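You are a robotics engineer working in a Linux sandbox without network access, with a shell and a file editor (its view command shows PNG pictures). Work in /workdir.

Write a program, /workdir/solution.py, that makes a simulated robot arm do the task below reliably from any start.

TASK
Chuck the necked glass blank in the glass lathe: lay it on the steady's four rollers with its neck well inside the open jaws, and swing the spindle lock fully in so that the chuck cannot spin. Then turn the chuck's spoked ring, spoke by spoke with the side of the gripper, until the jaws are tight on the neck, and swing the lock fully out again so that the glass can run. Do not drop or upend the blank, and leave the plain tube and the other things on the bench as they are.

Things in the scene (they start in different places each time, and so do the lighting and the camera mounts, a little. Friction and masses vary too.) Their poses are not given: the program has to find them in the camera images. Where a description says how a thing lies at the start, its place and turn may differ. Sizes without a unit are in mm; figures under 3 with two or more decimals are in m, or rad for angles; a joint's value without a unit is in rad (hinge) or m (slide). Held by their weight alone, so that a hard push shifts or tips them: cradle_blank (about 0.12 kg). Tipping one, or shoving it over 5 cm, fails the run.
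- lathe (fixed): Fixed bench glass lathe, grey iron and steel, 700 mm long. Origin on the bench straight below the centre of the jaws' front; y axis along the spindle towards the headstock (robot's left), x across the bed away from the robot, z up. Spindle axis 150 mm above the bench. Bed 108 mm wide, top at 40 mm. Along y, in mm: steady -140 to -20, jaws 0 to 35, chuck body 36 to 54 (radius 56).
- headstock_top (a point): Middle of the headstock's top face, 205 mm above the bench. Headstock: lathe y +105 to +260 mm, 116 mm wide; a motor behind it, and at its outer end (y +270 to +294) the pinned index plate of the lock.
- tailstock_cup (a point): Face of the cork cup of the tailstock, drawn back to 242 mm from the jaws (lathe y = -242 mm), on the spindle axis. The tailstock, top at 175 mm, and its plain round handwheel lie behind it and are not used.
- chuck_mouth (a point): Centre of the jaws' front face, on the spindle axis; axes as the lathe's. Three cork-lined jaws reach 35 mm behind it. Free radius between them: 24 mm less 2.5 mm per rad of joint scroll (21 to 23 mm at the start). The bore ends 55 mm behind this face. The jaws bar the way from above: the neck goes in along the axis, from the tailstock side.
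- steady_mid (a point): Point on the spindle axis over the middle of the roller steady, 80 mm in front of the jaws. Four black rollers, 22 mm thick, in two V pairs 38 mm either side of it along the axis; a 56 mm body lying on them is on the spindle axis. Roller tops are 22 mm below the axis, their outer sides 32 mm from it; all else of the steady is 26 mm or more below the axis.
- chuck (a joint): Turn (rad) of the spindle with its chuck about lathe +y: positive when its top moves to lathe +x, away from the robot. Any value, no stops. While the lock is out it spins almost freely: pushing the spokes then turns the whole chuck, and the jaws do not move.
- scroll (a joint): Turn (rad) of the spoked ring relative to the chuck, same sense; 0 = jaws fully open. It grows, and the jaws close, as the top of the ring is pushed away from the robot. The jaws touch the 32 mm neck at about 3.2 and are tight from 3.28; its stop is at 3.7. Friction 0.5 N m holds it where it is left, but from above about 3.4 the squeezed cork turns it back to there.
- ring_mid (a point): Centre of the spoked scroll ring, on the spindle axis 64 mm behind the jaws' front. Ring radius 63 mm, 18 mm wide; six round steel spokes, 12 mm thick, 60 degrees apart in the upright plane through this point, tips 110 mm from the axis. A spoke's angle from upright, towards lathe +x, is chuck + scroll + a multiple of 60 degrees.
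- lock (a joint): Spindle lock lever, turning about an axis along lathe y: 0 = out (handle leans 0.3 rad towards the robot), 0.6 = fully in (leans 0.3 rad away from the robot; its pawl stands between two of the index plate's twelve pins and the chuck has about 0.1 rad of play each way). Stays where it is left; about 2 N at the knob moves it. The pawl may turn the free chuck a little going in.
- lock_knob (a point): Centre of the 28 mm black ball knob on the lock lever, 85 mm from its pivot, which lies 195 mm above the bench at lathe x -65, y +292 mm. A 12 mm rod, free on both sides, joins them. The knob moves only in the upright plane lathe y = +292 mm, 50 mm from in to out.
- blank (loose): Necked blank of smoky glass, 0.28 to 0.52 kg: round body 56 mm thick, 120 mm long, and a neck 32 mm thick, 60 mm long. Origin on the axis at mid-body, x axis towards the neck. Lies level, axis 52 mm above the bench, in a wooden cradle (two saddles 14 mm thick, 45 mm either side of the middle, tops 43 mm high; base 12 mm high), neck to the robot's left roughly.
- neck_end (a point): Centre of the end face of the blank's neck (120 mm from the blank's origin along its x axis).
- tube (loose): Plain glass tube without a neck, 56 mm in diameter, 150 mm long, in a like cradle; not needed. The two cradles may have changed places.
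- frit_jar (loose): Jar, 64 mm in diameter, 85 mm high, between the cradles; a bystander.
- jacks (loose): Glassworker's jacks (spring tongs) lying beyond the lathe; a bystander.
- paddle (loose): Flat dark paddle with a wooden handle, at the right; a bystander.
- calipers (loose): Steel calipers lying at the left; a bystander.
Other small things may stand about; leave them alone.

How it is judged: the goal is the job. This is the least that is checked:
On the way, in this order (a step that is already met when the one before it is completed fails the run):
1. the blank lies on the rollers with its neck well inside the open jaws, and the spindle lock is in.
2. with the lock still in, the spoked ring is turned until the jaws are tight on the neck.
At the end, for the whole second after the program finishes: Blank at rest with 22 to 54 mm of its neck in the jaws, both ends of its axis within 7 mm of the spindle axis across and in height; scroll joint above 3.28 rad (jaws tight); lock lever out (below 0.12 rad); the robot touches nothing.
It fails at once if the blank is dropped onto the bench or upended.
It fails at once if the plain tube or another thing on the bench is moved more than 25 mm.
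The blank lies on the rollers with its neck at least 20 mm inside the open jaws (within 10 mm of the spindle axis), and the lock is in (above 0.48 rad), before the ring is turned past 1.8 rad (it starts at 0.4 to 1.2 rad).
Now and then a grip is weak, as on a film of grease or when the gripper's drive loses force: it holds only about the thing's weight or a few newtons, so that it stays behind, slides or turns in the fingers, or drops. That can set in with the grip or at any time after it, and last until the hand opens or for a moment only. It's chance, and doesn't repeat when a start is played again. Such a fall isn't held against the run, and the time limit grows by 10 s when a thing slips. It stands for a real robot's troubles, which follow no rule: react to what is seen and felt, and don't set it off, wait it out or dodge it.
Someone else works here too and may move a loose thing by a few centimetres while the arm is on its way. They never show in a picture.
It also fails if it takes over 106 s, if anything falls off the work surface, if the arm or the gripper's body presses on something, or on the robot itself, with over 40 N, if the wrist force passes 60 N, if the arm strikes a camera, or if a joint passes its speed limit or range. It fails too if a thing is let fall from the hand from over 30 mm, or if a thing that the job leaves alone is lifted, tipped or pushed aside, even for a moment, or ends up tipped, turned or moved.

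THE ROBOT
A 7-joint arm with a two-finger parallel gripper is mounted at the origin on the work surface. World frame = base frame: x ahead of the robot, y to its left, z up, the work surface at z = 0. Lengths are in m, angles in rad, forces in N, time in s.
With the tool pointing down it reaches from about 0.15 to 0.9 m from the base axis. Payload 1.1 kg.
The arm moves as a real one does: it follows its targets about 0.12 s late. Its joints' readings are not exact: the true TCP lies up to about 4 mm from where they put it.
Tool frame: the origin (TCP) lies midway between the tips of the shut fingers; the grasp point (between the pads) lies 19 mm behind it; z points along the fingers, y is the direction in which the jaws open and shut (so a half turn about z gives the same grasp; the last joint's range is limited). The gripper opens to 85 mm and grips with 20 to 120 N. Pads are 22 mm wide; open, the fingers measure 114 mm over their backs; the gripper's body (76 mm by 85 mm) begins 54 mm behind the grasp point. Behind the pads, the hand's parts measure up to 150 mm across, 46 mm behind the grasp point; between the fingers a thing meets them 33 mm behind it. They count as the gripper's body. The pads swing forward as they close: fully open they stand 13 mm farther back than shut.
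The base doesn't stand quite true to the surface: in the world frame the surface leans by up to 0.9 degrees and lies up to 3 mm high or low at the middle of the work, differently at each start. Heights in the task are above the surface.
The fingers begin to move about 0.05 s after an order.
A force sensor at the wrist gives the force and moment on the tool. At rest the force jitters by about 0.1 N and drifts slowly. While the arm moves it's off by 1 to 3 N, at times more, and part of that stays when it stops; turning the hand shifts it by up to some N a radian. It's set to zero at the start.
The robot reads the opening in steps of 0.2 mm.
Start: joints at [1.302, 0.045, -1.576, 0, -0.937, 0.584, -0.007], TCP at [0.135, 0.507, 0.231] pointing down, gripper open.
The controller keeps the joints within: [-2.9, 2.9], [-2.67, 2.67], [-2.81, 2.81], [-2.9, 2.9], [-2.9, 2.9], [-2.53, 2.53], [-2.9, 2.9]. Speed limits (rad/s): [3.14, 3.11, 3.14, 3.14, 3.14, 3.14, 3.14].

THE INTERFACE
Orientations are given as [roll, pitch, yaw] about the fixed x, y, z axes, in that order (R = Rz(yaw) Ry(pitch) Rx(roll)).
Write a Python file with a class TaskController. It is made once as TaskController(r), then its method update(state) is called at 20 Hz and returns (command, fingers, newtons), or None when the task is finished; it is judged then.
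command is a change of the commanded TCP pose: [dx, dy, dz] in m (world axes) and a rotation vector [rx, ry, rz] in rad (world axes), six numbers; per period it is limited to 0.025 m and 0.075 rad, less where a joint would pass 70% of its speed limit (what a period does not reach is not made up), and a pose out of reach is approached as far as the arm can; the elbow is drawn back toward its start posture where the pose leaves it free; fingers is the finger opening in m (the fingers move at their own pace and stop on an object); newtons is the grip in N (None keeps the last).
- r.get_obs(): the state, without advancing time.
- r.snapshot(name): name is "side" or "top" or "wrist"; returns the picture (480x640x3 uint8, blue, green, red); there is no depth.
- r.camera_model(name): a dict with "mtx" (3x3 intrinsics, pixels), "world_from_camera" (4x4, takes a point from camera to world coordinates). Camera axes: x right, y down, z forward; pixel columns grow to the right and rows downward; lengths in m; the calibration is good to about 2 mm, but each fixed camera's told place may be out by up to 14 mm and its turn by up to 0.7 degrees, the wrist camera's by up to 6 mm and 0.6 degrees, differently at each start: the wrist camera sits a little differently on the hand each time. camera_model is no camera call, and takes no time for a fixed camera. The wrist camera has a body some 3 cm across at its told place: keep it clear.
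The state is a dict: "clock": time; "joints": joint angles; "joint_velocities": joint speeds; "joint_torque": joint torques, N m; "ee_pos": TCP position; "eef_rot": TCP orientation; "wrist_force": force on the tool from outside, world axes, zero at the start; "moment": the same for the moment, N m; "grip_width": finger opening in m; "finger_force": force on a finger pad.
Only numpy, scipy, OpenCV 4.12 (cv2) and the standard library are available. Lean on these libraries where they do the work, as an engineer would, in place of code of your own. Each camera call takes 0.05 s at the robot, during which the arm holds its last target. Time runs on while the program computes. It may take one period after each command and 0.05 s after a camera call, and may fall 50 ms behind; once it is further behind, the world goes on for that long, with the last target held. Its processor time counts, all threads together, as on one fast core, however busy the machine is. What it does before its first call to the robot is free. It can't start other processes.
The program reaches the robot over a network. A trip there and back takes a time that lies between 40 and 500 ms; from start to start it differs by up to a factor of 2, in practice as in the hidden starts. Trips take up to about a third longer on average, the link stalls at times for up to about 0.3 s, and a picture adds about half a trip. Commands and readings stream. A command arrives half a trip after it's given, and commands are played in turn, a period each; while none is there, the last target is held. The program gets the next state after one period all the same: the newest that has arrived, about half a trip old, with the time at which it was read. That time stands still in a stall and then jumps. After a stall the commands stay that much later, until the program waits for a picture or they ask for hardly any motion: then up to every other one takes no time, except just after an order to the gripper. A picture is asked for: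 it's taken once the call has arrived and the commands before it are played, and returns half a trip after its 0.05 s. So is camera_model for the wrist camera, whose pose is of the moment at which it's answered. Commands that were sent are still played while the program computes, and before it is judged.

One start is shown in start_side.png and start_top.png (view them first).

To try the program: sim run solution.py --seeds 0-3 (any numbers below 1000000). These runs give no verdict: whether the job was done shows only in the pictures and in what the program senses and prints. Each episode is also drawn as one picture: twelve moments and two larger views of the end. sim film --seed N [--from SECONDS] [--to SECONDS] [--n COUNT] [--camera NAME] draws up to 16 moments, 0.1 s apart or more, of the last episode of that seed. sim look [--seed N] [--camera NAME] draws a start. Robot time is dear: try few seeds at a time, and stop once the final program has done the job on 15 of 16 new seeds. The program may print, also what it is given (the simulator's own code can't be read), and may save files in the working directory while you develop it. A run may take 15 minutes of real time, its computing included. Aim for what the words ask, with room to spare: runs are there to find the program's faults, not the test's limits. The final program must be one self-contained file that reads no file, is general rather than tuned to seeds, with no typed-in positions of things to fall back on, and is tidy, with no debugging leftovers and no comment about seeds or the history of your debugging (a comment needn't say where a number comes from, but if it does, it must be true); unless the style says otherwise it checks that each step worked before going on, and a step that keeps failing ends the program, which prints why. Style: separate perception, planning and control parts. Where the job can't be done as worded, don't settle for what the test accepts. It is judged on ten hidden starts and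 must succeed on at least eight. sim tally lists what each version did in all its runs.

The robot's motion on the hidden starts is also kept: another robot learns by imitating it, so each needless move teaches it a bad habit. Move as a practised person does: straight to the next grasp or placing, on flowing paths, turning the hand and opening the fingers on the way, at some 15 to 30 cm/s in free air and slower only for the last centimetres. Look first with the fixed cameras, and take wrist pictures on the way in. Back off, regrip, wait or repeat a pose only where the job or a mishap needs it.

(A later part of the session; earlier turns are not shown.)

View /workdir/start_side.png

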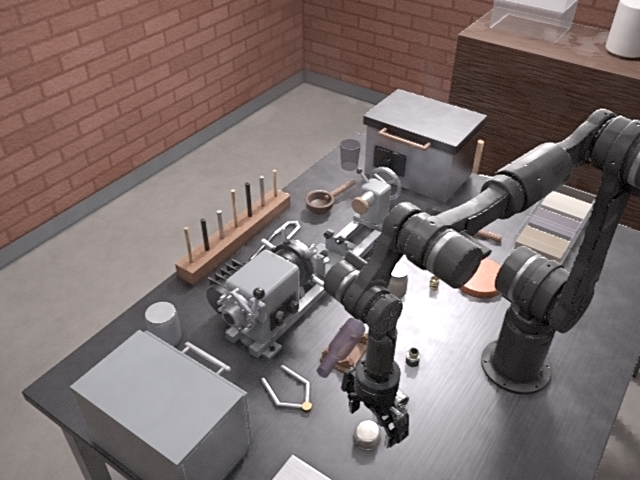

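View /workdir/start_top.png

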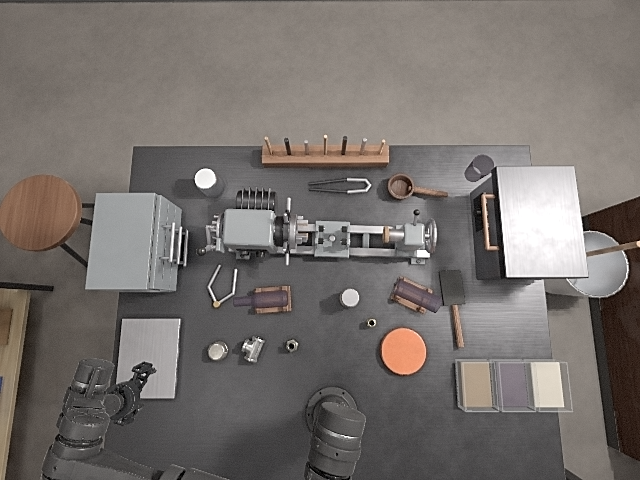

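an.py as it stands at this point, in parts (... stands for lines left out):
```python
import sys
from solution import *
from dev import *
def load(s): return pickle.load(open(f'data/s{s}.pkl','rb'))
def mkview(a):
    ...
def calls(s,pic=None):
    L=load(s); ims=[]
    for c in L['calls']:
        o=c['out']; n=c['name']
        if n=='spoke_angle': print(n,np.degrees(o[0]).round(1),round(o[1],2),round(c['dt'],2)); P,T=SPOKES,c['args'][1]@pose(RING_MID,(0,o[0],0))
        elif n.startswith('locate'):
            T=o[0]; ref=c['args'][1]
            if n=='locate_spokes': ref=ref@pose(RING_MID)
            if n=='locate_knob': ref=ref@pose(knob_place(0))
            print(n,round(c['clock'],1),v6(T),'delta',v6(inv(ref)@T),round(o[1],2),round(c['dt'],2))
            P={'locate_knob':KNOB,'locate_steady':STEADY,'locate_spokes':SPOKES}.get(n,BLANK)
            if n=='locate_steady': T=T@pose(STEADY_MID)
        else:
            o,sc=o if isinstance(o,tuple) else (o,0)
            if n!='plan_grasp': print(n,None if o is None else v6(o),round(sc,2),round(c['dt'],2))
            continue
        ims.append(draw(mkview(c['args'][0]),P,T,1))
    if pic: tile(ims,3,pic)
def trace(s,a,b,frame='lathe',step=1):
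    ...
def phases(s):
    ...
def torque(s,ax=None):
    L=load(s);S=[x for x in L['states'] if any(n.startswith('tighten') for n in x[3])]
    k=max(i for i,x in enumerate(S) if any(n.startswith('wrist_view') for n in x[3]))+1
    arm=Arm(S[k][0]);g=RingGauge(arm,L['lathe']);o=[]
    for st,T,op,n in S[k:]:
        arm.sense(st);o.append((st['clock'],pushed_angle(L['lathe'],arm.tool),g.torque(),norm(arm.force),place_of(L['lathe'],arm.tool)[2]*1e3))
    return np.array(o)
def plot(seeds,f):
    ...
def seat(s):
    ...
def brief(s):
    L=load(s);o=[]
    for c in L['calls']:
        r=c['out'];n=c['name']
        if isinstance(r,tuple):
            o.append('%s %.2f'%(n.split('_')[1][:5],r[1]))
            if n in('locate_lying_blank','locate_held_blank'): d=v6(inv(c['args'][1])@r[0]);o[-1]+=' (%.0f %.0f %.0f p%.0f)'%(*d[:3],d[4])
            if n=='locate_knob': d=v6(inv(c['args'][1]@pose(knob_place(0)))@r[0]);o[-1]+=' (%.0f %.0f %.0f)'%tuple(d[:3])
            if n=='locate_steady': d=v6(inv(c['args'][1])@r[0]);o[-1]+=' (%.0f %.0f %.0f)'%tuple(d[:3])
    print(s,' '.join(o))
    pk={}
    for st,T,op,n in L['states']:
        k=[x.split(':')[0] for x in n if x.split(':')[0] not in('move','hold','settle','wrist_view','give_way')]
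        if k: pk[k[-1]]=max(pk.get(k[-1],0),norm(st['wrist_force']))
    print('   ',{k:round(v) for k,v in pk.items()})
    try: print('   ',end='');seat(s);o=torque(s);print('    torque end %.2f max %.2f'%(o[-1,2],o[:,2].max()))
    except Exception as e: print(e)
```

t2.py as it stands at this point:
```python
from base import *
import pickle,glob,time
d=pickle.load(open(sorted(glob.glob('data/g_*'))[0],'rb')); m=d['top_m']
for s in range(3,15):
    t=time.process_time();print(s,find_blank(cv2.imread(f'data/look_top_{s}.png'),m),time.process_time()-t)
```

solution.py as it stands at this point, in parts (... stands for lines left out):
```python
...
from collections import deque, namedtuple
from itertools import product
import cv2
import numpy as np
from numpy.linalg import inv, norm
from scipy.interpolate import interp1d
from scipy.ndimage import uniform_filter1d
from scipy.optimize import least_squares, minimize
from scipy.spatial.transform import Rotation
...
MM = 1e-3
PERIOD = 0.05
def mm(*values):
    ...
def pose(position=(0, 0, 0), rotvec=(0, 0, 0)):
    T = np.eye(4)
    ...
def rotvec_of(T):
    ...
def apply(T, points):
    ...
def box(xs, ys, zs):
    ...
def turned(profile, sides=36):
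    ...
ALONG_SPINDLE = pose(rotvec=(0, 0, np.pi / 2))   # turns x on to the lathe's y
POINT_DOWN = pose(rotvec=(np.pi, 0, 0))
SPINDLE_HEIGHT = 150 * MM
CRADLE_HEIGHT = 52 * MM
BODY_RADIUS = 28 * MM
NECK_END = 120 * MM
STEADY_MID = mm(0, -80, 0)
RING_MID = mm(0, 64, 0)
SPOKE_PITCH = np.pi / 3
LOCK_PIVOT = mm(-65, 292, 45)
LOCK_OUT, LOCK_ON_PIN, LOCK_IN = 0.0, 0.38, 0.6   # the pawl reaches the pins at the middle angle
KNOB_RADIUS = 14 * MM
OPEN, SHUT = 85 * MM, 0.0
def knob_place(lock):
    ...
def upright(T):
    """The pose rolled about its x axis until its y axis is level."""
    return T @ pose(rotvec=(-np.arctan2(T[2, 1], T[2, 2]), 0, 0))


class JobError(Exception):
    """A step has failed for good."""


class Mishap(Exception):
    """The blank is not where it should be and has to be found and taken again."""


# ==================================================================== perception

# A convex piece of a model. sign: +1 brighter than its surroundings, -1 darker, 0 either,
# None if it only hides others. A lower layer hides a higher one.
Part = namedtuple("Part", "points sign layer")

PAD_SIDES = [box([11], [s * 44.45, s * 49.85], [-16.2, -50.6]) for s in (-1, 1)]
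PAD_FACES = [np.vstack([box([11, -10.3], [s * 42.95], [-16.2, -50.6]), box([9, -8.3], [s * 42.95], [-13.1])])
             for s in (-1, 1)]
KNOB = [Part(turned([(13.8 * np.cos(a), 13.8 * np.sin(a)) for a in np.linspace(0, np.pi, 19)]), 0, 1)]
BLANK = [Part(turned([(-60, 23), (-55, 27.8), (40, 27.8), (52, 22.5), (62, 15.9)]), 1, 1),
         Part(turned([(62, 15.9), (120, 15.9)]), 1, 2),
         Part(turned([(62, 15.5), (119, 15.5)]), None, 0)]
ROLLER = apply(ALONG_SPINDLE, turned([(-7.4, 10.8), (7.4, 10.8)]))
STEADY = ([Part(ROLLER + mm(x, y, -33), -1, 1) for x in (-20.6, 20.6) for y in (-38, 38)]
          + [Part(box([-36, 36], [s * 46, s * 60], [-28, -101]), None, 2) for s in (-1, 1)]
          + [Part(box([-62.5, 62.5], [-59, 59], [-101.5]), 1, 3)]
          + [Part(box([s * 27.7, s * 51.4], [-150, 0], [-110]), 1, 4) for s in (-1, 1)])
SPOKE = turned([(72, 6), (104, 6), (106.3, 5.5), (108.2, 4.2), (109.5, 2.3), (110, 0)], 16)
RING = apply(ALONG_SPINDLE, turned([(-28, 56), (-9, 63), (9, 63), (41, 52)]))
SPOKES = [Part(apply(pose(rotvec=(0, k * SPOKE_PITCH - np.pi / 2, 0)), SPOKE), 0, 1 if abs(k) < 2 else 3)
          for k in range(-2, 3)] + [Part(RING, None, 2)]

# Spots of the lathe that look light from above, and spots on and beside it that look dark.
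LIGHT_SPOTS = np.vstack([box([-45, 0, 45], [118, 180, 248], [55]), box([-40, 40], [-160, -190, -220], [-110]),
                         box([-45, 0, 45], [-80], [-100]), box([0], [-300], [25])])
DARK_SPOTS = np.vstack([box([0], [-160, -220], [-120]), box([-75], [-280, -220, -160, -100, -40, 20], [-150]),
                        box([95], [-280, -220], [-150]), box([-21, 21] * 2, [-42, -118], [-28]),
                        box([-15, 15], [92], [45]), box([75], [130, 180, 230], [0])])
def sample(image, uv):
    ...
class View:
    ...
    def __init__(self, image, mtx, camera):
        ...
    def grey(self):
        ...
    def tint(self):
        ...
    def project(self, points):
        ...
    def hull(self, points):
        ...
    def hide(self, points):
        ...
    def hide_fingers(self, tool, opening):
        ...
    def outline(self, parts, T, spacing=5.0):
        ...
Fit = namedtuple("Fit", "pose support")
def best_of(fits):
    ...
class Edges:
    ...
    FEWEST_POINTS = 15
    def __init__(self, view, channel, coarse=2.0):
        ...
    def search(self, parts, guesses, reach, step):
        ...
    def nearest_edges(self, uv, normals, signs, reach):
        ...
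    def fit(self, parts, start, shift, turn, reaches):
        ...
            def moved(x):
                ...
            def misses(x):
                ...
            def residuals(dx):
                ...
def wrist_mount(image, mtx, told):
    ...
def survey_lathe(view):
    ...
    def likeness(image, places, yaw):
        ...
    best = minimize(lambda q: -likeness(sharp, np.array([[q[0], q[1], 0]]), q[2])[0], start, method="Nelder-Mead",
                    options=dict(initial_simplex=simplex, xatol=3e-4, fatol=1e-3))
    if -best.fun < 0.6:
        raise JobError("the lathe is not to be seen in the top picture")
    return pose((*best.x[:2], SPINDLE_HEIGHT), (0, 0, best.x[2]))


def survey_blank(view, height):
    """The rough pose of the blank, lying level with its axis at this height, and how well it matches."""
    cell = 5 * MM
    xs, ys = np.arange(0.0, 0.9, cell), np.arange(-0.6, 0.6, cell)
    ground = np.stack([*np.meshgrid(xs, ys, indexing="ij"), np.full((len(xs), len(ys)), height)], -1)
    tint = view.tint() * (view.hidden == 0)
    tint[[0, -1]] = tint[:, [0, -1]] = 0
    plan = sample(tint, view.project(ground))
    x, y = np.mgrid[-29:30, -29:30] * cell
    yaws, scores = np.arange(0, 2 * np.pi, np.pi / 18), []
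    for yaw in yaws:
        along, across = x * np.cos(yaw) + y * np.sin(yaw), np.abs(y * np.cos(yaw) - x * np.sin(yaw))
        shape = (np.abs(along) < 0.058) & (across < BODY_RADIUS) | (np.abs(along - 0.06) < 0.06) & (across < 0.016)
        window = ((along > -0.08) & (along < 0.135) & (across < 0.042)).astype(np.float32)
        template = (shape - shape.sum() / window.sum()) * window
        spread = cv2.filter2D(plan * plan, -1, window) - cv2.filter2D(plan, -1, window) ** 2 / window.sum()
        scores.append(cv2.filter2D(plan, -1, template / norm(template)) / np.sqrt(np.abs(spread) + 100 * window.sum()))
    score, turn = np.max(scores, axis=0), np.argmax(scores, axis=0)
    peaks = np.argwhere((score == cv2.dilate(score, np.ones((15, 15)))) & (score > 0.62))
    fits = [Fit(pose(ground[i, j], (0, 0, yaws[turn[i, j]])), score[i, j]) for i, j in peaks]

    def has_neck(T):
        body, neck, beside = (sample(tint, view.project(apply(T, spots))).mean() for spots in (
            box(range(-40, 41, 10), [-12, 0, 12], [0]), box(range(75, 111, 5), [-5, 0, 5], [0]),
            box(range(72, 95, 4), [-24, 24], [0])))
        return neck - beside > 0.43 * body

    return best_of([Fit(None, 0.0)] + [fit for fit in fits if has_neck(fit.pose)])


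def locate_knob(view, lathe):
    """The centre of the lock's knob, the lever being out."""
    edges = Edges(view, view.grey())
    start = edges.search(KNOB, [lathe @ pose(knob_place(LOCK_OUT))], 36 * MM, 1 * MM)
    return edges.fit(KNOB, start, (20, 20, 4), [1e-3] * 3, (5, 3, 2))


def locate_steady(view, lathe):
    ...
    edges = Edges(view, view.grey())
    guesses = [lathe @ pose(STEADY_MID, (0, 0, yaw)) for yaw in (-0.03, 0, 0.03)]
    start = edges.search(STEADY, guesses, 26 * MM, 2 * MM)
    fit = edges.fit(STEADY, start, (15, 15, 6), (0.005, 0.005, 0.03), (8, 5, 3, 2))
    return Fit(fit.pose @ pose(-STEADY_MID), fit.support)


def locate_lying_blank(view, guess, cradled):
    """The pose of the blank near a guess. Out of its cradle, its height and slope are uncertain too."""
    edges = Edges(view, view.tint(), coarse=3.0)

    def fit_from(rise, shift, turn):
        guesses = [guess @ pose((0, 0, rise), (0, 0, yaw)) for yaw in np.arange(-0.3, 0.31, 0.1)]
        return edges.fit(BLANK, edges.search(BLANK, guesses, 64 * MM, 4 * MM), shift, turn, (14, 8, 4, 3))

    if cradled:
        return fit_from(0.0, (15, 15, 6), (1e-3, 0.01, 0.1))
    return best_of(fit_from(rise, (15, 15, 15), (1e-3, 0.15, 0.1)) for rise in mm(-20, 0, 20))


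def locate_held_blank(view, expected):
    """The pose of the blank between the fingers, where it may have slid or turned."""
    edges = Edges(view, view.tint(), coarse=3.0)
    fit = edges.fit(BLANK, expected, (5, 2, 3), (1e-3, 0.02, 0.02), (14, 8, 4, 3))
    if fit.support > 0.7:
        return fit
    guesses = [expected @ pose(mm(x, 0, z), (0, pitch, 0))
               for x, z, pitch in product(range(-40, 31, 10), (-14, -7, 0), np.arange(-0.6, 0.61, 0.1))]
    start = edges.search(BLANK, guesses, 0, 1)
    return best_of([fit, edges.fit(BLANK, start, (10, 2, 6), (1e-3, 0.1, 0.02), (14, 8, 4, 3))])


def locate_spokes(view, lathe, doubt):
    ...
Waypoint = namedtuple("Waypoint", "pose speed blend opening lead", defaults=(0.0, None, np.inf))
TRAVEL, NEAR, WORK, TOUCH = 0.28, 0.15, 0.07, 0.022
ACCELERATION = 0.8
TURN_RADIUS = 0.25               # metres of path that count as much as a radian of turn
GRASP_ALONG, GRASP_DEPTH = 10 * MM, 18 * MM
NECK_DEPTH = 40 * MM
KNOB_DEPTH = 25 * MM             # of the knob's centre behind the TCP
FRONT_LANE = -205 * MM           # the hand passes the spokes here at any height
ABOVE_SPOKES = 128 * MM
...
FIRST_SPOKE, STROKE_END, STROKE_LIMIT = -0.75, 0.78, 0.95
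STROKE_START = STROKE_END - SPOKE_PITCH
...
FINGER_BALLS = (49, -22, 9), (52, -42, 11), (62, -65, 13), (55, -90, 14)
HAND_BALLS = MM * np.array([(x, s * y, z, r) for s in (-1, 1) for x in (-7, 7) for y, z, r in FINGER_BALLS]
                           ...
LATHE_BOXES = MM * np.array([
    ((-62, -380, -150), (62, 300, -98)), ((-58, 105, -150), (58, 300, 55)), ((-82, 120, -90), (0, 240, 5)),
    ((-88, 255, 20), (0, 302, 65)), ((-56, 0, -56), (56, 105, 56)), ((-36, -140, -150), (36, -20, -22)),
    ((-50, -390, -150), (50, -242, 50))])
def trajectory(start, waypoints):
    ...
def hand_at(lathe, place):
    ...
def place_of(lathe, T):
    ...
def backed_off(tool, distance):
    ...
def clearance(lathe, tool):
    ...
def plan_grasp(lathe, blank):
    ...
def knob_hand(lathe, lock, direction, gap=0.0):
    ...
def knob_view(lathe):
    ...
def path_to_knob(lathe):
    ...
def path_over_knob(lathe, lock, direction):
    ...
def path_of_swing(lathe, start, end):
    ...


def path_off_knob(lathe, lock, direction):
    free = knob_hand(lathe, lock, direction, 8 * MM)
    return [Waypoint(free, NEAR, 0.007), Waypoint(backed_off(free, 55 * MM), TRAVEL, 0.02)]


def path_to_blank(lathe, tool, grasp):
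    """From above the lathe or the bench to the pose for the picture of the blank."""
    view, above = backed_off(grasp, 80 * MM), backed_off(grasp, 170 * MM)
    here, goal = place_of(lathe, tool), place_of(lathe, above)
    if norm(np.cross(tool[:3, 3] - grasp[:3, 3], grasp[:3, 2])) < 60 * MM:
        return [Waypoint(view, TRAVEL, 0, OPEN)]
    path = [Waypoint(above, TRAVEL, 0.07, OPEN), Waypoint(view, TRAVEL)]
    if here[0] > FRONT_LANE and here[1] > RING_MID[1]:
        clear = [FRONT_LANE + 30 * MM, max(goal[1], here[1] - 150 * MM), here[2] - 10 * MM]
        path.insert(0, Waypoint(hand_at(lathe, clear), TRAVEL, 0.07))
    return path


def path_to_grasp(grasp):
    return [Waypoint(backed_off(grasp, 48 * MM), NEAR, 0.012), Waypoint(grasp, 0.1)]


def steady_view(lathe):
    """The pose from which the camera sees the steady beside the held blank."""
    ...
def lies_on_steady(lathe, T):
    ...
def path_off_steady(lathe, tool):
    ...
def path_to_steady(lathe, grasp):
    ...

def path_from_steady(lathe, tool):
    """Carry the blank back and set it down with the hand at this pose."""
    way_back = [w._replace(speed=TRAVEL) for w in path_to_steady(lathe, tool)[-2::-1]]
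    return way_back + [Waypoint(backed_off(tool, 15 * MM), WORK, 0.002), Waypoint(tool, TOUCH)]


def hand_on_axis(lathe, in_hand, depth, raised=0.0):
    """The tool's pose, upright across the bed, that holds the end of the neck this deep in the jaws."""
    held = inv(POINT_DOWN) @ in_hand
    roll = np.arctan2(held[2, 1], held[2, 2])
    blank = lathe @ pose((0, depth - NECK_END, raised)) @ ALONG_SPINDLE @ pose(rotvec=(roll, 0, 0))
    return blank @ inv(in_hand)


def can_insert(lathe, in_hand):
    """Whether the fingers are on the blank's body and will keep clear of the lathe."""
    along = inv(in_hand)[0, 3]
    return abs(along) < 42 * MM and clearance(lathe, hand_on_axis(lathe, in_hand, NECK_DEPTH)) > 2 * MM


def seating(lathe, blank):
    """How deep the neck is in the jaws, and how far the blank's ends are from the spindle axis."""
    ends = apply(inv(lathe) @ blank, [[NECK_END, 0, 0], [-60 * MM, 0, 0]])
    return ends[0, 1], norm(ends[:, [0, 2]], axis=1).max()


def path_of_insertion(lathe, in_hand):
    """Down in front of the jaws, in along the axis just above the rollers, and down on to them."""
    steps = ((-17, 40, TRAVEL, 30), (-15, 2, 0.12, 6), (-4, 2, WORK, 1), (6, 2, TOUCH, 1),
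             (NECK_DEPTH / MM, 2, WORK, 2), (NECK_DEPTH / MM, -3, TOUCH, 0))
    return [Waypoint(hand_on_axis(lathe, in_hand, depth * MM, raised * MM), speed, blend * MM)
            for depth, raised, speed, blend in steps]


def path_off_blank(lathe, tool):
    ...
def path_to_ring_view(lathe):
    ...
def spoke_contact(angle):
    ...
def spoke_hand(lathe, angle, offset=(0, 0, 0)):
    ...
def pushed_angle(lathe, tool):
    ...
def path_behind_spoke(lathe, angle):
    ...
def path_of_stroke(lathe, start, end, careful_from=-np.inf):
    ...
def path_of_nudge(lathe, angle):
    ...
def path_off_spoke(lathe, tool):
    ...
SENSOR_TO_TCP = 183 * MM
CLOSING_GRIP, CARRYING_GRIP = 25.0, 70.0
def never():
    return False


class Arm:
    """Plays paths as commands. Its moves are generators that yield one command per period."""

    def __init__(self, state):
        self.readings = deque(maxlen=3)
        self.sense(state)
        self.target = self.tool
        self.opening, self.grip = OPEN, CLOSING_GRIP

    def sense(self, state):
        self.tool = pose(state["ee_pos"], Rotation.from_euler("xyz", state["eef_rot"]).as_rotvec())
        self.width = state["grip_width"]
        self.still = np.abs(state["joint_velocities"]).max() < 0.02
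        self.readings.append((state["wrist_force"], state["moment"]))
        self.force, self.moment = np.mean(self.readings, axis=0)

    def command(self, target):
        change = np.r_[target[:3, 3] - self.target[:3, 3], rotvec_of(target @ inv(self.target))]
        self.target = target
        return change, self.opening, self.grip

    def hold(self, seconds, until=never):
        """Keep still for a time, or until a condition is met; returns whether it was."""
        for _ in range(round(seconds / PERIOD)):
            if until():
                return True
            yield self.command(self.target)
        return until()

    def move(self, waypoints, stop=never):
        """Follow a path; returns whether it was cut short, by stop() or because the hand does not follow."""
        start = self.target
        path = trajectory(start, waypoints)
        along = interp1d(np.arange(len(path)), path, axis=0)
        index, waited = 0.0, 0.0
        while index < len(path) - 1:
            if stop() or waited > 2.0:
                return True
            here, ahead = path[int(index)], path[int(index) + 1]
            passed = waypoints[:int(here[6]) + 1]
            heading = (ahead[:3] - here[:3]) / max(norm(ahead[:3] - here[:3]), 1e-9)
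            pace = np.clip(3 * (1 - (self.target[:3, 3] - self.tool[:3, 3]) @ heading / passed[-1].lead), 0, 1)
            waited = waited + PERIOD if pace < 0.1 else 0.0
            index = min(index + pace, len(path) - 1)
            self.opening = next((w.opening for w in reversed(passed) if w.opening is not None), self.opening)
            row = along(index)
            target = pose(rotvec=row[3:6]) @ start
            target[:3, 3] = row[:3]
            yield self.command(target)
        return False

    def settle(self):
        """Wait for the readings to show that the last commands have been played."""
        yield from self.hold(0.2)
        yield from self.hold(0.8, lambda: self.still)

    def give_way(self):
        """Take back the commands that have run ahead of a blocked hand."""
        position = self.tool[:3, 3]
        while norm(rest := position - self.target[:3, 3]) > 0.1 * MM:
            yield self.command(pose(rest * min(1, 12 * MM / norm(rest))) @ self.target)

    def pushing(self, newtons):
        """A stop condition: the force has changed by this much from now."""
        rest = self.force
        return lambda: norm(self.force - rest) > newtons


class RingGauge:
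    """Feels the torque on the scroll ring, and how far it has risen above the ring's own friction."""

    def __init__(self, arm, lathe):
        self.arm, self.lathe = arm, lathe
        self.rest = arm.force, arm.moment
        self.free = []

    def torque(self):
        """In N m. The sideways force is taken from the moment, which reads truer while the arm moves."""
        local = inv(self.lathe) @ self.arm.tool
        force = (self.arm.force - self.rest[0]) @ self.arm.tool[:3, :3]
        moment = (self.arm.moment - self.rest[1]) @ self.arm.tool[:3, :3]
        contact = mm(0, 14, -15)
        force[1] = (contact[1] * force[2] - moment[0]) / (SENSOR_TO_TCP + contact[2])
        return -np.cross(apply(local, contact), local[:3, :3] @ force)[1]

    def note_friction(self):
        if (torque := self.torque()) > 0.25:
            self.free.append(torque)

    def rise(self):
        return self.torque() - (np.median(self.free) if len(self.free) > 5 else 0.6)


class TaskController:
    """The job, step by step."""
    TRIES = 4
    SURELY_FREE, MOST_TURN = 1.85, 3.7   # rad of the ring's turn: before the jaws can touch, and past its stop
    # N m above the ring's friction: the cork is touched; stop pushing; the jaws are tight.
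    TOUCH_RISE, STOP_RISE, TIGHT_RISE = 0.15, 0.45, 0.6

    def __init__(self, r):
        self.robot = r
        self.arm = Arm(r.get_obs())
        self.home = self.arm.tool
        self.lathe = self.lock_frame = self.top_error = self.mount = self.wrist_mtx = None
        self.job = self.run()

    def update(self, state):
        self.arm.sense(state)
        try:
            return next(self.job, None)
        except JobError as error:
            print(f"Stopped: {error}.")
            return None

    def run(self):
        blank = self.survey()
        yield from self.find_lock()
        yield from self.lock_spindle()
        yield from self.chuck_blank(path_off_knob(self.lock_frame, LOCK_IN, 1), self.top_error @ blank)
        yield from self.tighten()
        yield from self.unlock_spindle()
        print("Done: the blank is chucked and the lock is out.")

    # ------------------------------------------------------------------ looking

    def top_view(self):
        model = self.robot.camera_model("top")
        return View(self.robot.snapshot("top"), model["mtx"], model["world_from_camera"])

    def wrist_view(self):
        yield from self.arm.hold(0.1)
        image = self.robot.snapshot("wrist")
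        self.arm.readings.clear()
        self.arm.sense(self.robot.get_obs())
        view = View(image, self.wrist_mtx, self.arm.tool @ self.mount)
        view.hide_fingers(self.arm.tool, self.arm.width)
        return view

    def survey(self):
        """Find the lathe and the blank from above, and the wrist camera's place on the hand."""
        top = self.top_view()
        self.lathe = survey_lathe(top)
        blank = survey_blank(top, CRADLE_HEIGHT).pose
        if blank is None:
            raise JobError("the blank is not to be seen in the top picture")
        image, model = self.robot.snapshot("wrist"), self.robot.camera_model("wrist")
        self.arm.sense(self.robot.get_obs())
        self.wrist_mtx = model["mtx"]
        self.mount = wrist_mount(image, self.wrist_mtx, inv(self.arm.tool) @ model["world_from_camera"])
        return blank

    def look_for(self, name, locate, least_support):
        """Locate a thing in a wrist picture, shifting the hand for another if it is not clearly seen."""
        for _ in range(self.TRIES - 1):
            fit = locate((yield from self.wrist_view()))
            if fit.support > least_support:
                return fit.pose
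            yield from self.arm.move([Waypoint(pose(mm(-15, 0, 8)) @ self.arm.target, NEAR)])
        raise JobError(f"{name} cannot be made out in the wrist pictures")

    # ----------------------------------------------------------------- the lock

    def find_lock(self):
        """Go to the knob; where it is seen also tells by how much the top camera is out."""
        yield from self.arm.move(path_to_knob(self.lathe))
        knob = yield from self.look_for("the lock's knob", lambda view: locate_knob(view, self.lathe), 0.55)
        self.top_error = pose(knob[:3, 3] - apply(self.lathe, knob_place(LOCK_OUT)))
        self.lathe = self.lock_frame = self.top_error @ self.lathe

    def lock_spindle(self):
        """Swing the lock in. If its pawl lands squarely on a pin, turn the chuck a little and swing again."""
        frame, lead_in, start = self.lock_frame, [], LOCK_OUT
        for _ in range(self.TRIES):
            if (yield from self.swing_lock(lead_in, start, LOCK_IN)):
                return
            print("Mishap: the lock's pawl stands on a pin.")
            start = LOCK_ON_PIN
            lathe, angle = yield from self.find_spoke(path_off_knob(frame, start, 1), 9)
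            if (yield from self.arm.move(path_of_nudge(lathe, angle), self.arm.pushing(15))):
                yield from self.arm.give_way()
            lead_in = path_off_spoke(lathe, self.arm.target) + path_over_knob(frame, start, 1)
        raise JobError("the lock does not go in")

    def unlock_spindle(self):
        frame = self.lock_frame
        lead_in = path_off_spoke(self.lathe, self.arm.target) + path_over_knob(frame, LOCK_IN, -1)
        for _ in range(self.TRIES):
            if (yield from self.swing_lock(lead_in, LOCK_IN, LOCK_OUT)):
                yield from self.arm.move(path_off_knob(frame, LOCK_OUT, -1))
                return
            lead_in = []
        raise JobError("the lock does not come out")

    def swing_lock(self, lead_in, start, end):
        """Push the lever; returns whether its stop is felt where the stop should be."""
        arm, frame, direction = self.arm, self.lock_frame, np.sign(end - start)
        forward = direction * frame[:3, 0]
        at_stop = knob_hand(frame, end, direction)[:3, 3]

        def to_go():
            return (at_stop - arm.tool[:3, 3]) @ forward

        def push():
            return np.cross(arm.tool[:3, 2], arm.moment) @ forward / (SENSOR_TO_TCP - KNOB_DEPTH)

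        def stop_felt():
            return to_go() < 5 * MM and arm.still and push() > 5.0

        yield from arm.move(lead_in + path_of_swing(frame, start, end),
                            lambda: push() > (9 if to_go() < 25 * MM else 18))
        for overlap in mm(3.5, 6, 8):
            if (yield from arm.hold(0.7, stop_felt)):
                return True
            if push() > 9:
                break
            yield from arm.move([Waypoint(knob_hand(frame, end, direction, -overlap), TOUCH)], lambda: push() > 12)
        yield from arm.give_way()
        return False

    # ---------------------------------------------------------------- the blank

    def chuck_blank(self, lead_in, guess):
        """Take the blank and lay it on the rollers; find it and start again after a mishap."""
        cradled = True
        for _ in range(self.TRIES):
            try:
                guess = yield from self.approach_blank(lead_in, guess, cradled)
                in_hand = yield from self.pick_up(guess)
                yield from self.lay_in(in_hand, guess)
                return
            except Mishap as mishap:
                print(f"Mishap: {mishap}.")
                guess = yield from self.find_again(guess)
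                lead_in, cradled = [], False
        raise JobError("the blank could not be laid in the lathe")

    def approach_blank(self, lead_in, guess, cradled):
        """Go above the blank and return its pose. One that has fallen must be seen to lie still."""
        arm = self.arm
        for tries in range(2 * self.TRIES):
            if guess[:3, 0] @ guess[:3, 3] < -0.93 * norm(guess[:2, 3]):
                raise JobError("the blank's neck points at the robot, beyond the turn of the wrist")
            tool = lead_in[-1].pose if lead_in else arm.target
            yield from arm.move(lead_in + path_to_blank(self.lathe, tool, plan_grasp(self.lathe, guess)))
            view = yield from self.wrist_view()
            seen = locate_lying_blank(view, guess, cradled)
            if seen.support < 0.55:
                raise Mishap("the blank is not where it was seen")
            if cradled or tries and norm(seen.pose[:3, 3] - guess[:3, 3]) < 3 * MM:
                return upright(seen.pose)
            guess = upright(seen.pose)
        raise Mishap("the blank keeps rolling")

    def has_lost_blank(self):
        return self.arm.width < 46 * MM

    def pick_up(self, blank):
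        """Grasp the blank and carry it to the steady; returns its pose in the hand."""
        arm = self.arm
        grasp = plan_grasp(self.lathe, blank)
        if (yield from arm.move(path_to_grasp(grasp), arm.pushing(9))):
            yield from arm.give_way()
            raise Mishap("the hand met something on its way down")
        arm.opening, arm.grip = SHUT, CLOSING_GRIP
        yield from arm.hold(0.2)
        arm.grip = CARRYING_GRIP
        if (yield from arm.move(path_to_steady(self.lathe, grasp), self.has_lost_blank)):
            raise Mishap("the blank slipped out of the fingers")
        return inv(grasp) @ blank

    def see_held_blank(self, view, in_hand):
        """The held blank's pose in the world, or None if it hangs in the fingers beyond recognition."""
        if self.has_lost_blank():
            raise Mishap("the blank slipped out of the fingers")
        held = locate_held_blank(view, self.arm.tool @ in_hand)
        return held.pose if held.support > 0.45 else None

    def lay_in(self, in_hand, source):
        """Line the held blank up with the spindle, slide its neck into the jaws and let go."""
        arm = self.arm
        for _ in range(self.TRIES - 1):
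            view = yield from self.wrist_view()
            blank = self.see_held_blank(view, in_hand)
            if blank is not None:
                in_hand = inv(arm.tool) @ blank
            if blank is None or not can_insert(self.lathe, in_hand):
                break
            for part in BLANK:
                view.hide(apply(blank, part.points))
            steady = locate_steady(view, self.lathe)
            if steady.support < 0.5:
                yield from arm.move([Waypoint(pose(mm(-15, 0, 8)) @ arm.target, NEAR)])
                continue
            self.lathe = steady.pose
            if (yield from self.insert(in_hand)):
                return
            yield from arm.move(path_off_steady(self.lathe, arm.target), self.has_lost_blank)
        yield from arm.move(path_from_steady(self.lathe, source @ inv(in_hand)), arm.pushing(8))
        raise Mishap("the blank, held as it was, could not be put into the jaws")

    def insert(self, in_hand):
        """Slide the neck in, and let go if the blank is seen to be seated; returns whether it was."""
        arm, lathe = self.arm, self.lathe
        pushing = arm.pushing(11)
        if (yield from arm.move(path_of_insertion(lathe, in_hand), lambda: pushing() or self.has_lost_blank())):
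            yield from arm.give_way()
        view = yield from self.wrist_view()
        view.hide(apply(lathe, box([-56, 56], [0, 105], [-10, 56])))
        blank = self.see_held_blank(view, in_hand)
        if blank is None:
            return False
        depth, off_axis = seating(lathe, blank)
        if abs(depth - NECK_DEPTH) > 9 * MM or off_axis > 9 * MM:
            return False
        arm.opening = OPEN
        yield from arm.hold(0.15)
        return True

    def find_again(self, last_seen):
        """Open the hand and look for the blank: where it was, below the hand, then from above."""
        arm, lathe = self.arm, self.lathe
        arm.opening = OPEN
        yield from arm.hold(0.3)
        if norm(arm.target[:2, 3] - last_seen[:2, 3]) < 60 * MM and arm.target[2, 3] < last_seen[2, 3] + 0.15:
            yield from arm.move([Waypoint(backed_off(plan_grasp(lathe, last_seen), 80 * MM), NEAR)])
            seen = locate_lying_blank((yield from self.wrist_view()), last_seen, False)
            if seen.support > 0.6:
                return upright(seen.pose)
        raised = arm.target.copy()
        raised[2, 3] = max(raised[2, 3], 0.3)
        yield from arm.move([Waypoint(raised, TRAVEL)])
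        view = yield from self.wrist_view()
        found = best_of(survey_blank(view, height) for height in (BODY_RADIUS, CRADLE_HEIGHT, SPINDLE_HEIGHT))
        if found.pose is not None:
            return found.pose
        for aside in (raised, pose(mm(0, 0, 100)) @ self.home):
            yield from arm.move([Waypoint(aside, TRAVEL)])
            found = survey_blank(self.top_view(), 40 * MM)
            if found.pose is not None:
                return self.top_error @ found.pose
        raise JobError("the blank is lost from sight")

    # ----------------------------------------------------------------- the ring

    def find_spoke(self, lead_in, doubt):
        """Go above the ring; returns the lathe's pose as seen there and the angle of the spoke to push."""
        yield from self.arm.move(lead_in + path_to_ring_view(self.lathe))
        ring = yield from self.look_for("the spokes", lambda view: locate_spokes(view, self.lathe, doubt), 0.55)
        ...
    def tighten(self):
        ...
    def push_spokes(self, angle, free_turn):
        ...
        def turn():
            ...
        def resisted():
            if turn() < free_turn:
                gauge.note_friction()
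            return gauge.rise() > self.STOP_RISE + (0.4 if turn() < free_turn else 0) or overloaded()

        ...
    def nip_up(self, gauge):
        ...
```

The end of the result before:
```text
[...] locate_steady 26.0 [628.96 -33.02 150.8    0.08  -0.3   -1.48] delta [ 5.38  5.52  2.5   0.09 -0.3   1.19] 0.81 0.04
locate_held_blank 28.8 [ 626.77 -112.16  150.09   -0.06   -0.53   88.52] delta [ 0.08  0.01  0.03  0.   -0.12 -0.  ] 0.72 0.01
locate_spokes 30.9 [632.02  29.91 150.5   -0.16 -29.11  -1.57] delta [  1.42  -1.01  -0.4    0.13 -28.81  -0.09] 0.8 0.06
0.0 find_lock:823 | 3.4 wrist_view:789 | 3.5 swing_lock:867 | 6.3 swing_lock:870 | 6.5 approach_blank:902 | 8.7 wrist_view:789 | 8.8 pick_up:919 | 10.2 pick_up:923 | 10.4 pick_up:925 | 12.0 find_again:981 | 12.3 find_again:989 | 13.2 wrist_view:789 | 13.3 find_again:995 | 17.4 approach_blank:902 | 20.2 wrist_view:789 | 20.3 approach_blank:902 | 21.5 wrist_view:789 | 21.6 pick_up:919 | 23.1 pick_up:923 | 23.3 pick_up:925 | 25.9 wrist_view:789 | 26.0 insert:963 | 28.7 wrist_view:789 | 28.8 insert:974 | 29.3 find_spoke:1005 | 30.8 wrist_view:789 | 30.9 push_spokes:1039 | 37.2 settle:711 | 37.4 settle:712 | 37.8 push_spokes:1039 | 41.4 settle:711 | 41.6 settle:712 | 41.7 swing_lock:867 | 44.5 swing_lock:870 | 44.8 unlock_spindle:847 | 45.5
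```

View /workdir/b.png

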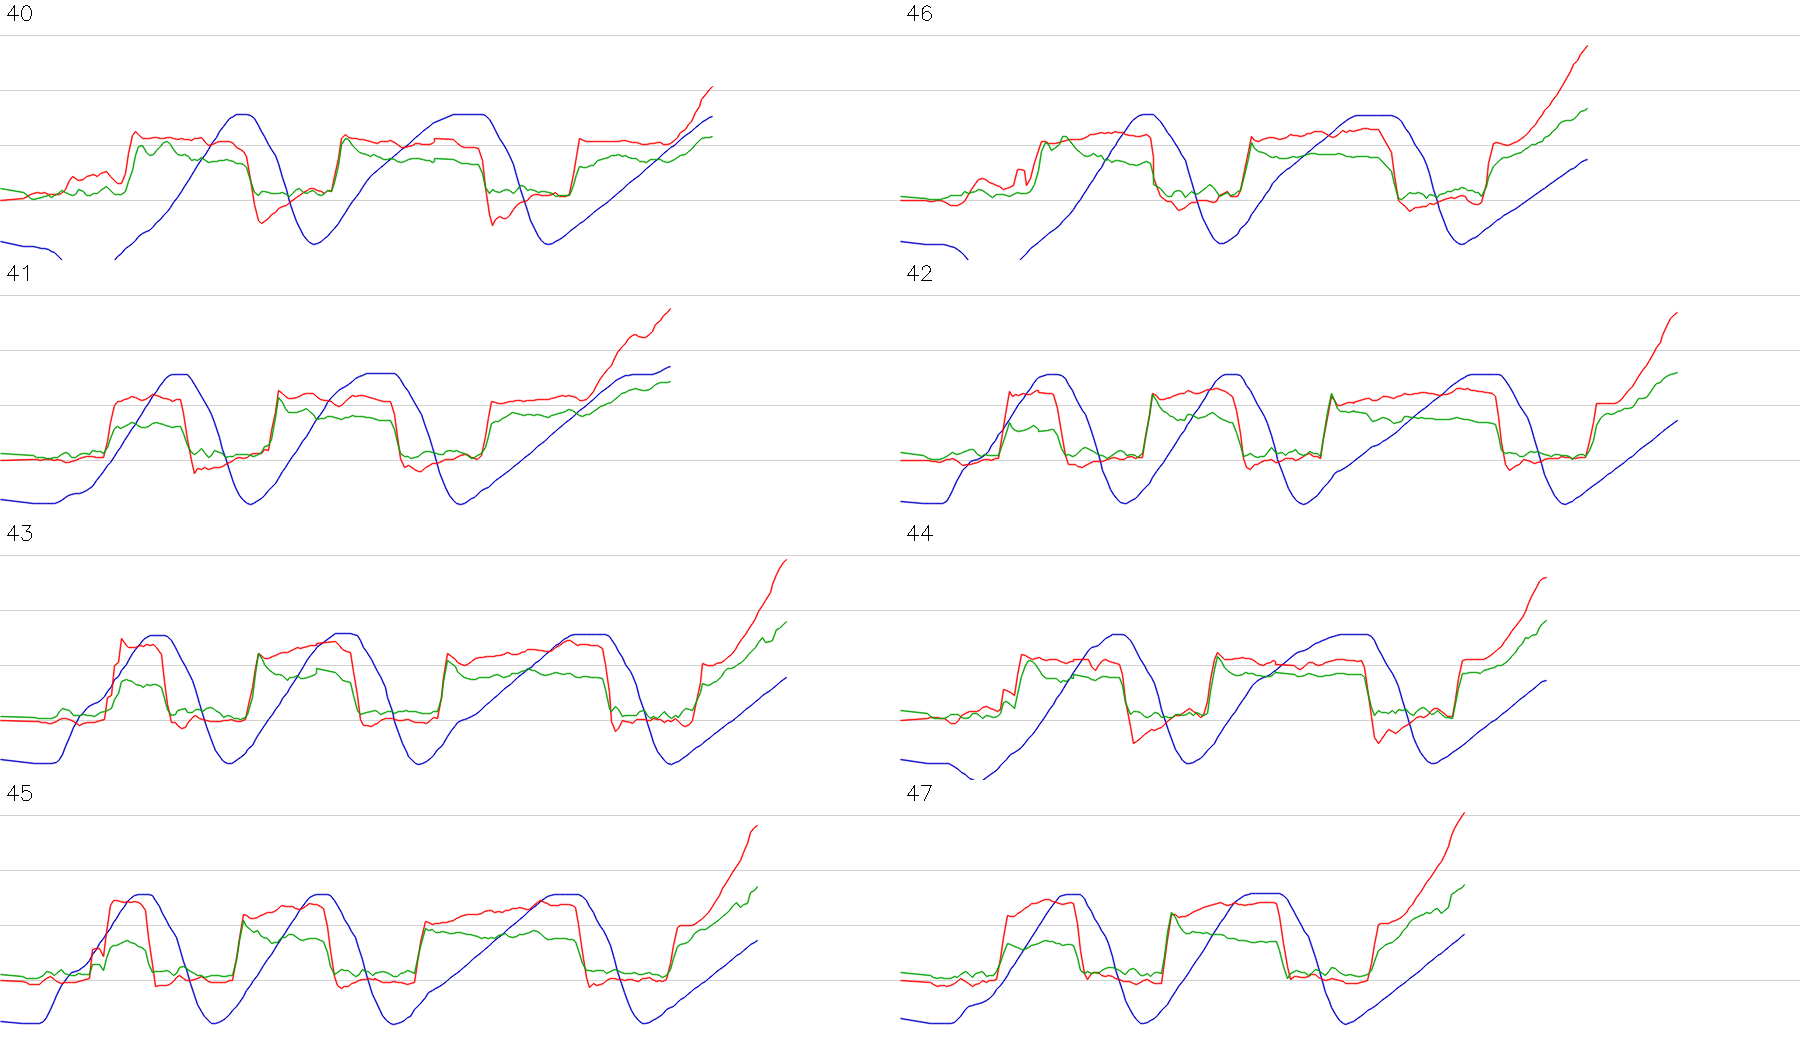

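```bash
cd /workdir; python3 - <<'E'
s=open('solution.py').read()
def rep(a,b):
    global s
    assert s.count(a)==1,(s.count(a),a); s=s.replace(a,b)
def between(a,b,new):
    global s
    i=s.index(a); j=s.index(b,i) if b else len(s); s=s[:i]+new+s[j:]
between("def survey_blank","def locate_knob",'''def has_neck(view, tint, T):
    """Whether the glass at this pose narrows as the blank does and the plain tube does not."""
    body, neck, beside = (sample(tint, view.project(apply(T, spots))).mean() for spots in (
        box(range(-40, 41, 10), [-12, 0, 12], [0]), box(range(72, 101, 4), [-5, 0, 5], [0]),
        box(range(72, 95, 4), [-24, 24], [0])))
    return neck - beside > 0.43 * body


def survey_blank(view, height):
    """The rough pose of the blank, lying level with its axis at this height; None if it is not seen."""
    cell = 5 * MM
    xs, ys = np.arange(0.0, 0.9, cell), np.arange(-0.6, 0.6, cell)
    ground = np.stack([*np.meshgrid(xs, ys, indexing="ij"), np.full((len(xs), len(ys)), height)], -1)
    tint = view.tint()
    plan = sample(tint, view.project(ground))
    x, y = np.mgrid[-29:30, -29:30] * cell
    yaws, scores = np.arange(0, 2 * np.pi, np.pi / 18), []
    for yaw in yaws:
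        along, across = x * np.cos(yaw) + y * np.sin(yaw), np.abs(y * np.cos(yaw) - x * np.sin(yaw))
        shape = (np.abs(along) < 0.058) & (across < BODY_RADIUS) | (np.abs(along - 0.06) < 0.06) & (across < 0.016)
        window = ((along > -0.08) & (along < 0.135) & (across < 0.042)).astype(np.float32)
        template = (shape - shape.sum() / window.sum()) * window
        spread = cv2.filter2D(plan * plan, -1, window) - cv2.filter2D(plan, -1, window) ** 2 / window.sum()
        match = cv2.filter2D(plan, -1, template / norm(template))
        scores.append(match / np.sqrt(np.abs(spread) + 100 * window.sum()))
    score, turn = np.max(scores, axis=0), np.argmax(scores, axis=0)
    peaks = np.argwhere((score == cv2.dilate(score, np.ones((15, 15)))) & (score > 0.66))
    poses = [pose(ground[i, j], (0, 0, yaws[turn[i, j]])) for i, j in sorted(peaks, key=lambda ij: -score[tuple(ij)])]
    return next((T for T in poses if has_neck(view, tint, T)), None)


''')
between("def locate_lying_blank","def locate_held_blank",'''def locate_lying_blank(view, guess, cradled):
    """The pose of the blank near a guess, or None. Out of its cradle, its height and slope are uncertain too."""
    tint = view.tint()
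    edges = Edges(view, tint, coarse=3.0)

    def fit_from(rise, shift, turn):
        guesses = [guess @ pose((0, 0, rise), (0, 0, yaw)) for yaw in np.arange(-0.3, 0.31, 0.1)]
        return edges.fit(BLANK, edges.search(BLANK, guesses, 64 * MM, 4 * MM), shift, turn, (14, 8, 4, 3))

    if cradled:
        fit = fit_from(0.0, (15, 15, 6), (1e-3, 0.01, 0.1))
    else:
        fit = best_of(fit_from(rise, (15, 15, 15), (1e-3, 0.15, 0.1)) for rise in mm(-20, 0, 20))
    sure = fit.support > 0.72 or fit.support > 0.55 and has_neck(view, tint, fit.pose)
    return upright(fit.pose) if sure else None


''')
rep("survey_blank(top, CRADLE_HEIGHT).pose","survey_blank(top, CRADLE_HEIGHT)")
between("    def top_view","    def wrist_view",'''    def fixed_view(self, name):
        model = self.robot.camera_model(name)
        return View(self.robot.snapshot(name), model["mtx"], model["world_from_camera"])

''')
rep("top = self.top_view()",'top = self.fixed_view("top")')
between("    def chuck_blank","    def has_lost_blank",'''    def chuck_blank(self, lead_in, blank):
        """Take the blank and lay it on the rollers; find it and start again after a mishap."""
        for mishaps in range(self.TRIES):
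            try:
                if mishaps:
                    blank = yield from self.find_again(blank, thorough=mishaps > 1)
                blank = yield from self.approach_blank([] if mishaps else lead_in, blank, cradled=not mishaps)
                if not is_seated(self.lathe, blank):
                    in_hand = yield from self.pick_up(blank)
                    yield from self.lay_in(in_hand, blank)
                return
            except Mishap as mishap:
                print(f"Mishap: {mishap}.")
        raise JobError("the blank could not be laid in the lathe")

    def see_lying_blank(self, guess, cradled):
        view = yield from self.wrist_view()
        view.hide(apply(self.lathe, CHUCK))
        return locate_lying_blank(view, guess, cradled)

    def approach_blank(self, lead_in, guess, cradled):
        """Go above the blank and return its pose. One that has fallen must be seen to lie still."""
        arm = self.arm
        for _ in range(2 * self.TRIES):
            if guess[:2, 0] @ guess[:2, 3] < -0.93 * norm(guess[:2, 3]):
                raise JobError("the blank's neck points at the robot, beyond the turn of the wrist")
            tool = lead_in[-1].pose if lead_in else arm.target
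            yield from arm.move(lead_in + path_to_blank(self.lathe, tool, plan_grasp(self.lathe, guess)))
            blank = yield from self.see_lying_blank(guess, cradled)
            if blank is None:
                raise Mishap("the blank is not where it was seen")
            if cradled or norm(blank[:3, 3] - guess[:3, 3]) < 3 * MM:
                return blank
            guess = blank
        raise Mishap("the blank keeps rolling")

''')
between("        view.hide(apply(lathe, box(","        arm.opening = OPEN\n        yield from arm.hold(0.15)",'''        view.hide(apply(lathe, CHUCK))
        blank = self.see_held_blank(view, in_hand)
        if blank is None or not is_seated(lathe, blank):
            return False
''')
between("    def find_again","    # ----------------------------------------------------------------- the ring",'''    def find_again(self, last_seen, thorough):
        """Open the hand and look for the blank: below the hand, from the fixed cameras, then with the arm aside."""
        arm, lathe = self.arm, self.lathe
        arm.opening = OPEN
        yield from arm.hold(0.3)
        if lies_on_steady(lathe, arm.target):
            last_seen = blank_on_axis(lathe, place_of(lathe, arm.target)[1] + NECK_END - GRASP_ALONG)
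        above = blank_view(plan_grasp(lathe, last_seen))
        if norm(arm.target[:3, 3] - above[:3, 3]) < 0.1:
            yield from arm.move([Waypoint(above, NEAR)])
            if (blank := (yield from self.see_lying_blank(last_seen, False))) is not None:
                return blank
        if not thorough:
            yield from arm.hold(0.5)
            for camera in ("top", "side"):
                if (blank := self.survey_fallen_blank(camera)) is not None:
                    return blank
        yield from arm.move(path_aside(arm.target, self.home))
        if (blank := self.survey_fallen_blank("top")) is None:
            raise JobError("the blank is lost from sight")
        return blank

    def survey_fallen_blank(self, camera):
        """The blank's rough pose: on the bench or in its cradle, or else on top of the lathe."""
        view = self.fixed_view(camera)
        if camera == "top":
            view.camera = self.top_error @ view.camera
        blank = survey_blank(view, (BODY_RADIUS + CRADLE_HEIGHT) / 2)
        if blank is not None and place_of(self.lathe, blank)[0] < -70 * MM:
            return blank
        blank = survey_blank(view, SPINDLE_HEIGHT)
        return blank if blank is not None and abs(place_of(self.lathe, blank)[0]) < 70 * MM else None

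''')
between("def path_to_blank","def path_to_grasp",'''def blank_view(grasp):
    return backed_off(grasp, 80 * MM)


def path_to_blank(lathe, tool, grasp):
    """From above the lathe or the bench to the pose for the picture of the blank."""
    view, above = blank_view(grasp), backed_off(grasp, 170 * MM)
    here, goal = place_of(lathe, tool), place_of(lathe, above)
    if norm(np.cross(tool[:3, 3] - grasp[:3, 3], grasp[:3, 2])) < 60 * MM:
        return [Waypoint(view, TRAVEL, 0, OPEN)]
    path = [Waypoint(above, TRAVEL, 0.07, OPEN), Waypoint(view, TRAVEL)]
    if max(here[0], goal[0]) > FRONT_LANE and max(here[1], goal[1]) > 0:
        # Out into the lane in front of the lathe, so as to pass the headstock and the spokes.
        ahead = np.clip(goal[1], here[1] - 150 * MM, here[1] + 150 * MM)
        path.insert(0, Waypoint(hand_at(lathe, [FRONT_LANE + 30 * MM, ahead, max(here[2] - 10 * MM, 60 * MM)]),
                                TRAVEL, 0.07))
    return path


def path_aside(tool, home):
    """Up and back towards the start, out of the top camera's view of the bench."""
    return [Waypoint(pose((0, 0, max(0.34 - T[2, 3], 0))) @ T, TRAVEL, 0.05) for T in (tool, home)]


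''')
rep('''    if max(here[0], goal[0]) > FRONT_LANE and max(here[1], goal[1]) > 0:
''','''    if here[0] > FRONT_LANE and max(here[1], goal[1]) > 0:
''')
rep('''        path.insert(0, Waypoint(hand_at(lathe, [FRONT_LANE + 30 * MM, ahead, max(here[2] - 10 * MM, 60 * MM)]),
                                TRAVEL, 0.07))
''','''        lane = [FRONT_LANE + 30 * MM, ahead, here[2] - 10 * MM] if here[1] > 0 else [FRONT_LANE, *here[1:]]
        path.insert(0, Waypoint(hand_at(lathe, lane), TRAVEL, 0.07))
    elif goal[0] > -70 * MM and here[1] > 0:
        path.insert(0, Waypoint(hand_at(lathe, [FRONT_LANE, goal[1], goal[2]]), TRAVEL, 0.07))
''')
rep('''    elif goal[0] > -70 * MM and here[1] > 0:
        path.insert(0, Waypoint(hand_at(lathe, [FRONT_LANE, goal[1], goal[2]]), TRAVEL, 0.07))
''','')
rep('''def hand_on_axis''','''def blank_on_axis(lathe, depth, raised=0.0):
    """The blank along the spindle, the end of its neck this deep in the jaws."""
    return lathe @ pose((0, depth - NECK_END, raised)) @ ALONG_SPINDLE


def hand_on_axis''')
rep('''    blank = lathe @ pose((0, depth - NECK_END, raised)) @ ALONG_SPINDLE @ pose(rotvec=(roll, 0, 0))
    return blank @ inv(in_hand)''','''    return blank_on_axis(lathe, depth, raised) @ pose(rotvec=(roll, 0, 0)) @ inv(in_hand)''')
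rep("that holds the end of the neck this deep in the jaws","that holds the blank along the spindle")
between("def seating","def path_of_insertion",'''def is_seated(lathe, blank):
    """Whether the blank is on the spindle axis with its neck well inside the jaws."""
    ends = apply(inv(lathe) @ blank, [[NECK_END, 0, 0], [-60 * MM, 0, 0]])
    return abs(ends[0, 1] - NECK_DEPTH) < 9 * MM and norm(ends[:, [0, 2]], axis=1).max() < 9 * MM


''')
rep("SPOKE = turned(","CHUCK = box([-56, 56], [0, 105], [-10, 56])\nSPOKE = turned(")
between("class RingGauge","class TaskController",'''class RingGauge:
    """Feels the torque on the scroll ring, and how far it has risen above the ring's own friction."""

    def __init__(self, arm, lathe):
        self.arm, self.lathe = arm, lathe
        self.rest, self.age = (arm.force, arm.moment), 0
        self.friction = []

    def note(self, jaws_free):
        """Call once a period. The first readings are from before the hand set off, and give the zero."""
        self.age += 1
        if self.age <= 5:
            self.rest = self.arm.force, self.arm.moment
        elif jaws_free and (torque := self.torque()) > 0.3:
            self.friction.append(torque)

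    def torque(self):
        """In N m. The sideways force is taken from the moment, which reads truer while the arm moves."""
        local = inv(self.lathe) @ self.arm.tool
        force = (self.arm.force - self.rest[0]) @ self.arm.tool[:3, :3]
        moment = (self.arm.moment - self.rest[1]) @ self.arm.tool[:3, :3]
        contact = mm(0, 14, -15)
        force[1] = (contact[1] * force[2] - moment[0]) / (SENSOR_TO_TCP + contact[2])
        return -np.cross(apply(local, contact), local[:3, :3] @ force)[1]

    def rise(self):
        return self.torque() - (np.median(self.friction) if len(self.friction) > 5 else 0.6)


''')
rep('''            if turn() < free_turn:
                gauge.note_friction()
            return gauge.rise() > self.STOP_RISE + (0.4 if turn() < free_turn else 0) or overloaded()''','''            jaws_free = turn() < free_turn
            gauge.note(jaws_free)
            return gauge.rise() > (2 if jaws_free else 1) * self.STOP_RISE or overloaded()''')
open('solution.py','w').write(s)
t=open('an.py').read()
t=t.replace("o=c['out']; n=c['name']\n","o=c['out']; n=c['name']\n        if n=='locate_lying_blank':\n            if o is None: print(n,None);ims.append(c['args'][0]['image']);continue\n            o=(o,1)\n").replace("r=c['out'];n=c['name']\n","r=c['out'];n=c['name']\n        if n=='locate_lying_blank' and r is not None: r=(r,1)\n").replace("arm.sense(st);o.append","arm.sense(st);g.note(False);o.append")
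open('an.py','w').write(t)
E
python3 - <<'E'
from an import *
I=[(g['top'],g['top_m']) for g in [pickle.load(open(f,'rb')) for f in sorted(glob.glob('data/g_*'))]]
I+=[(cv2.imread(f'data/look_top_{s}.png'),I[0][1]) for s in range(3,15)]
for im,m in I:
    v=View(im,m['mtx'],m['world_from_camera']);B=survey_blank(v,.052);print(None if B is None else v6(B)[[0,1,5]],end=' ')
print()
for f in sorted(glob.glob('data/e_*')):
    for p in pickle.load(open(f,'rb'))['pics']:
        if p['tag'][:3] in('top','sid'):
            B=survey_blank(View(p['im'],p['m']['mtx'],p['m']['world_from_camera']),.04);print(p['tag'],None if B is None else v6(B)[[0,1,5]])
for c in load(29)['calls']:
    if c['name']=='locate_lying_blank':
        B=locate_lying_blank(mkview(c['args'][0]),*c['args'][1:],**c['kw']);print(round(c['out'][1],2),None if B is None else v6(B))
E
```

```text
[435. 200.  90.] [440. 160. 100.] [ 405. -225.  100.] [400. 130.  80.] [ 420. -310.  100.] [ 435. -185.   70.] [380. 220.  80.] [ 375. -230.   80.] [405. 115. 100.] [405. 215.  80.] [415. 250. 110.] [420. 205.  90.] [ 415. -250.   80.] [465. 210.  90.] [450. 195.  90.] [ 455. -215.   90.] [ 420. -270.  100.] [ 465. -335.  110.] [ 490. -280.   90.] [430. 200. 110.] [445. 160.  70.] [ 390. -265.   70.] [470. 170.  80.] [450. 165.  80.] [ 435. -215.   80.] [ 400. -220.   90.] [470. 155. 100.] [ 415. -305.   80.] [ 420. -215.  110.] [405. 150. 100.] [ 405. -285.   70.] [480. 180.  70.] [485. 130.  70.] [ 465. -210.  100.] 
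top [ 420. -235.   90.]
side None
top2 [ 420. -235.   90.]
side2 [ 435. -265.   90.]
top [480. 175. 100.]
side [485. 205. 100.]
top2 None
side2 [490. 175. 100.]
0.93 [423.37 210.9   45.78  -0.26   0.25  92.32]
0.63 None
0.54 None
0.62 None
0.54 None
0.54 None
0.98 [414.37  69.54  27.66   1.87  -2.11  83.15]
0.97 [412.65  70.63  28.52   2.25  -2.53  83.22]
```

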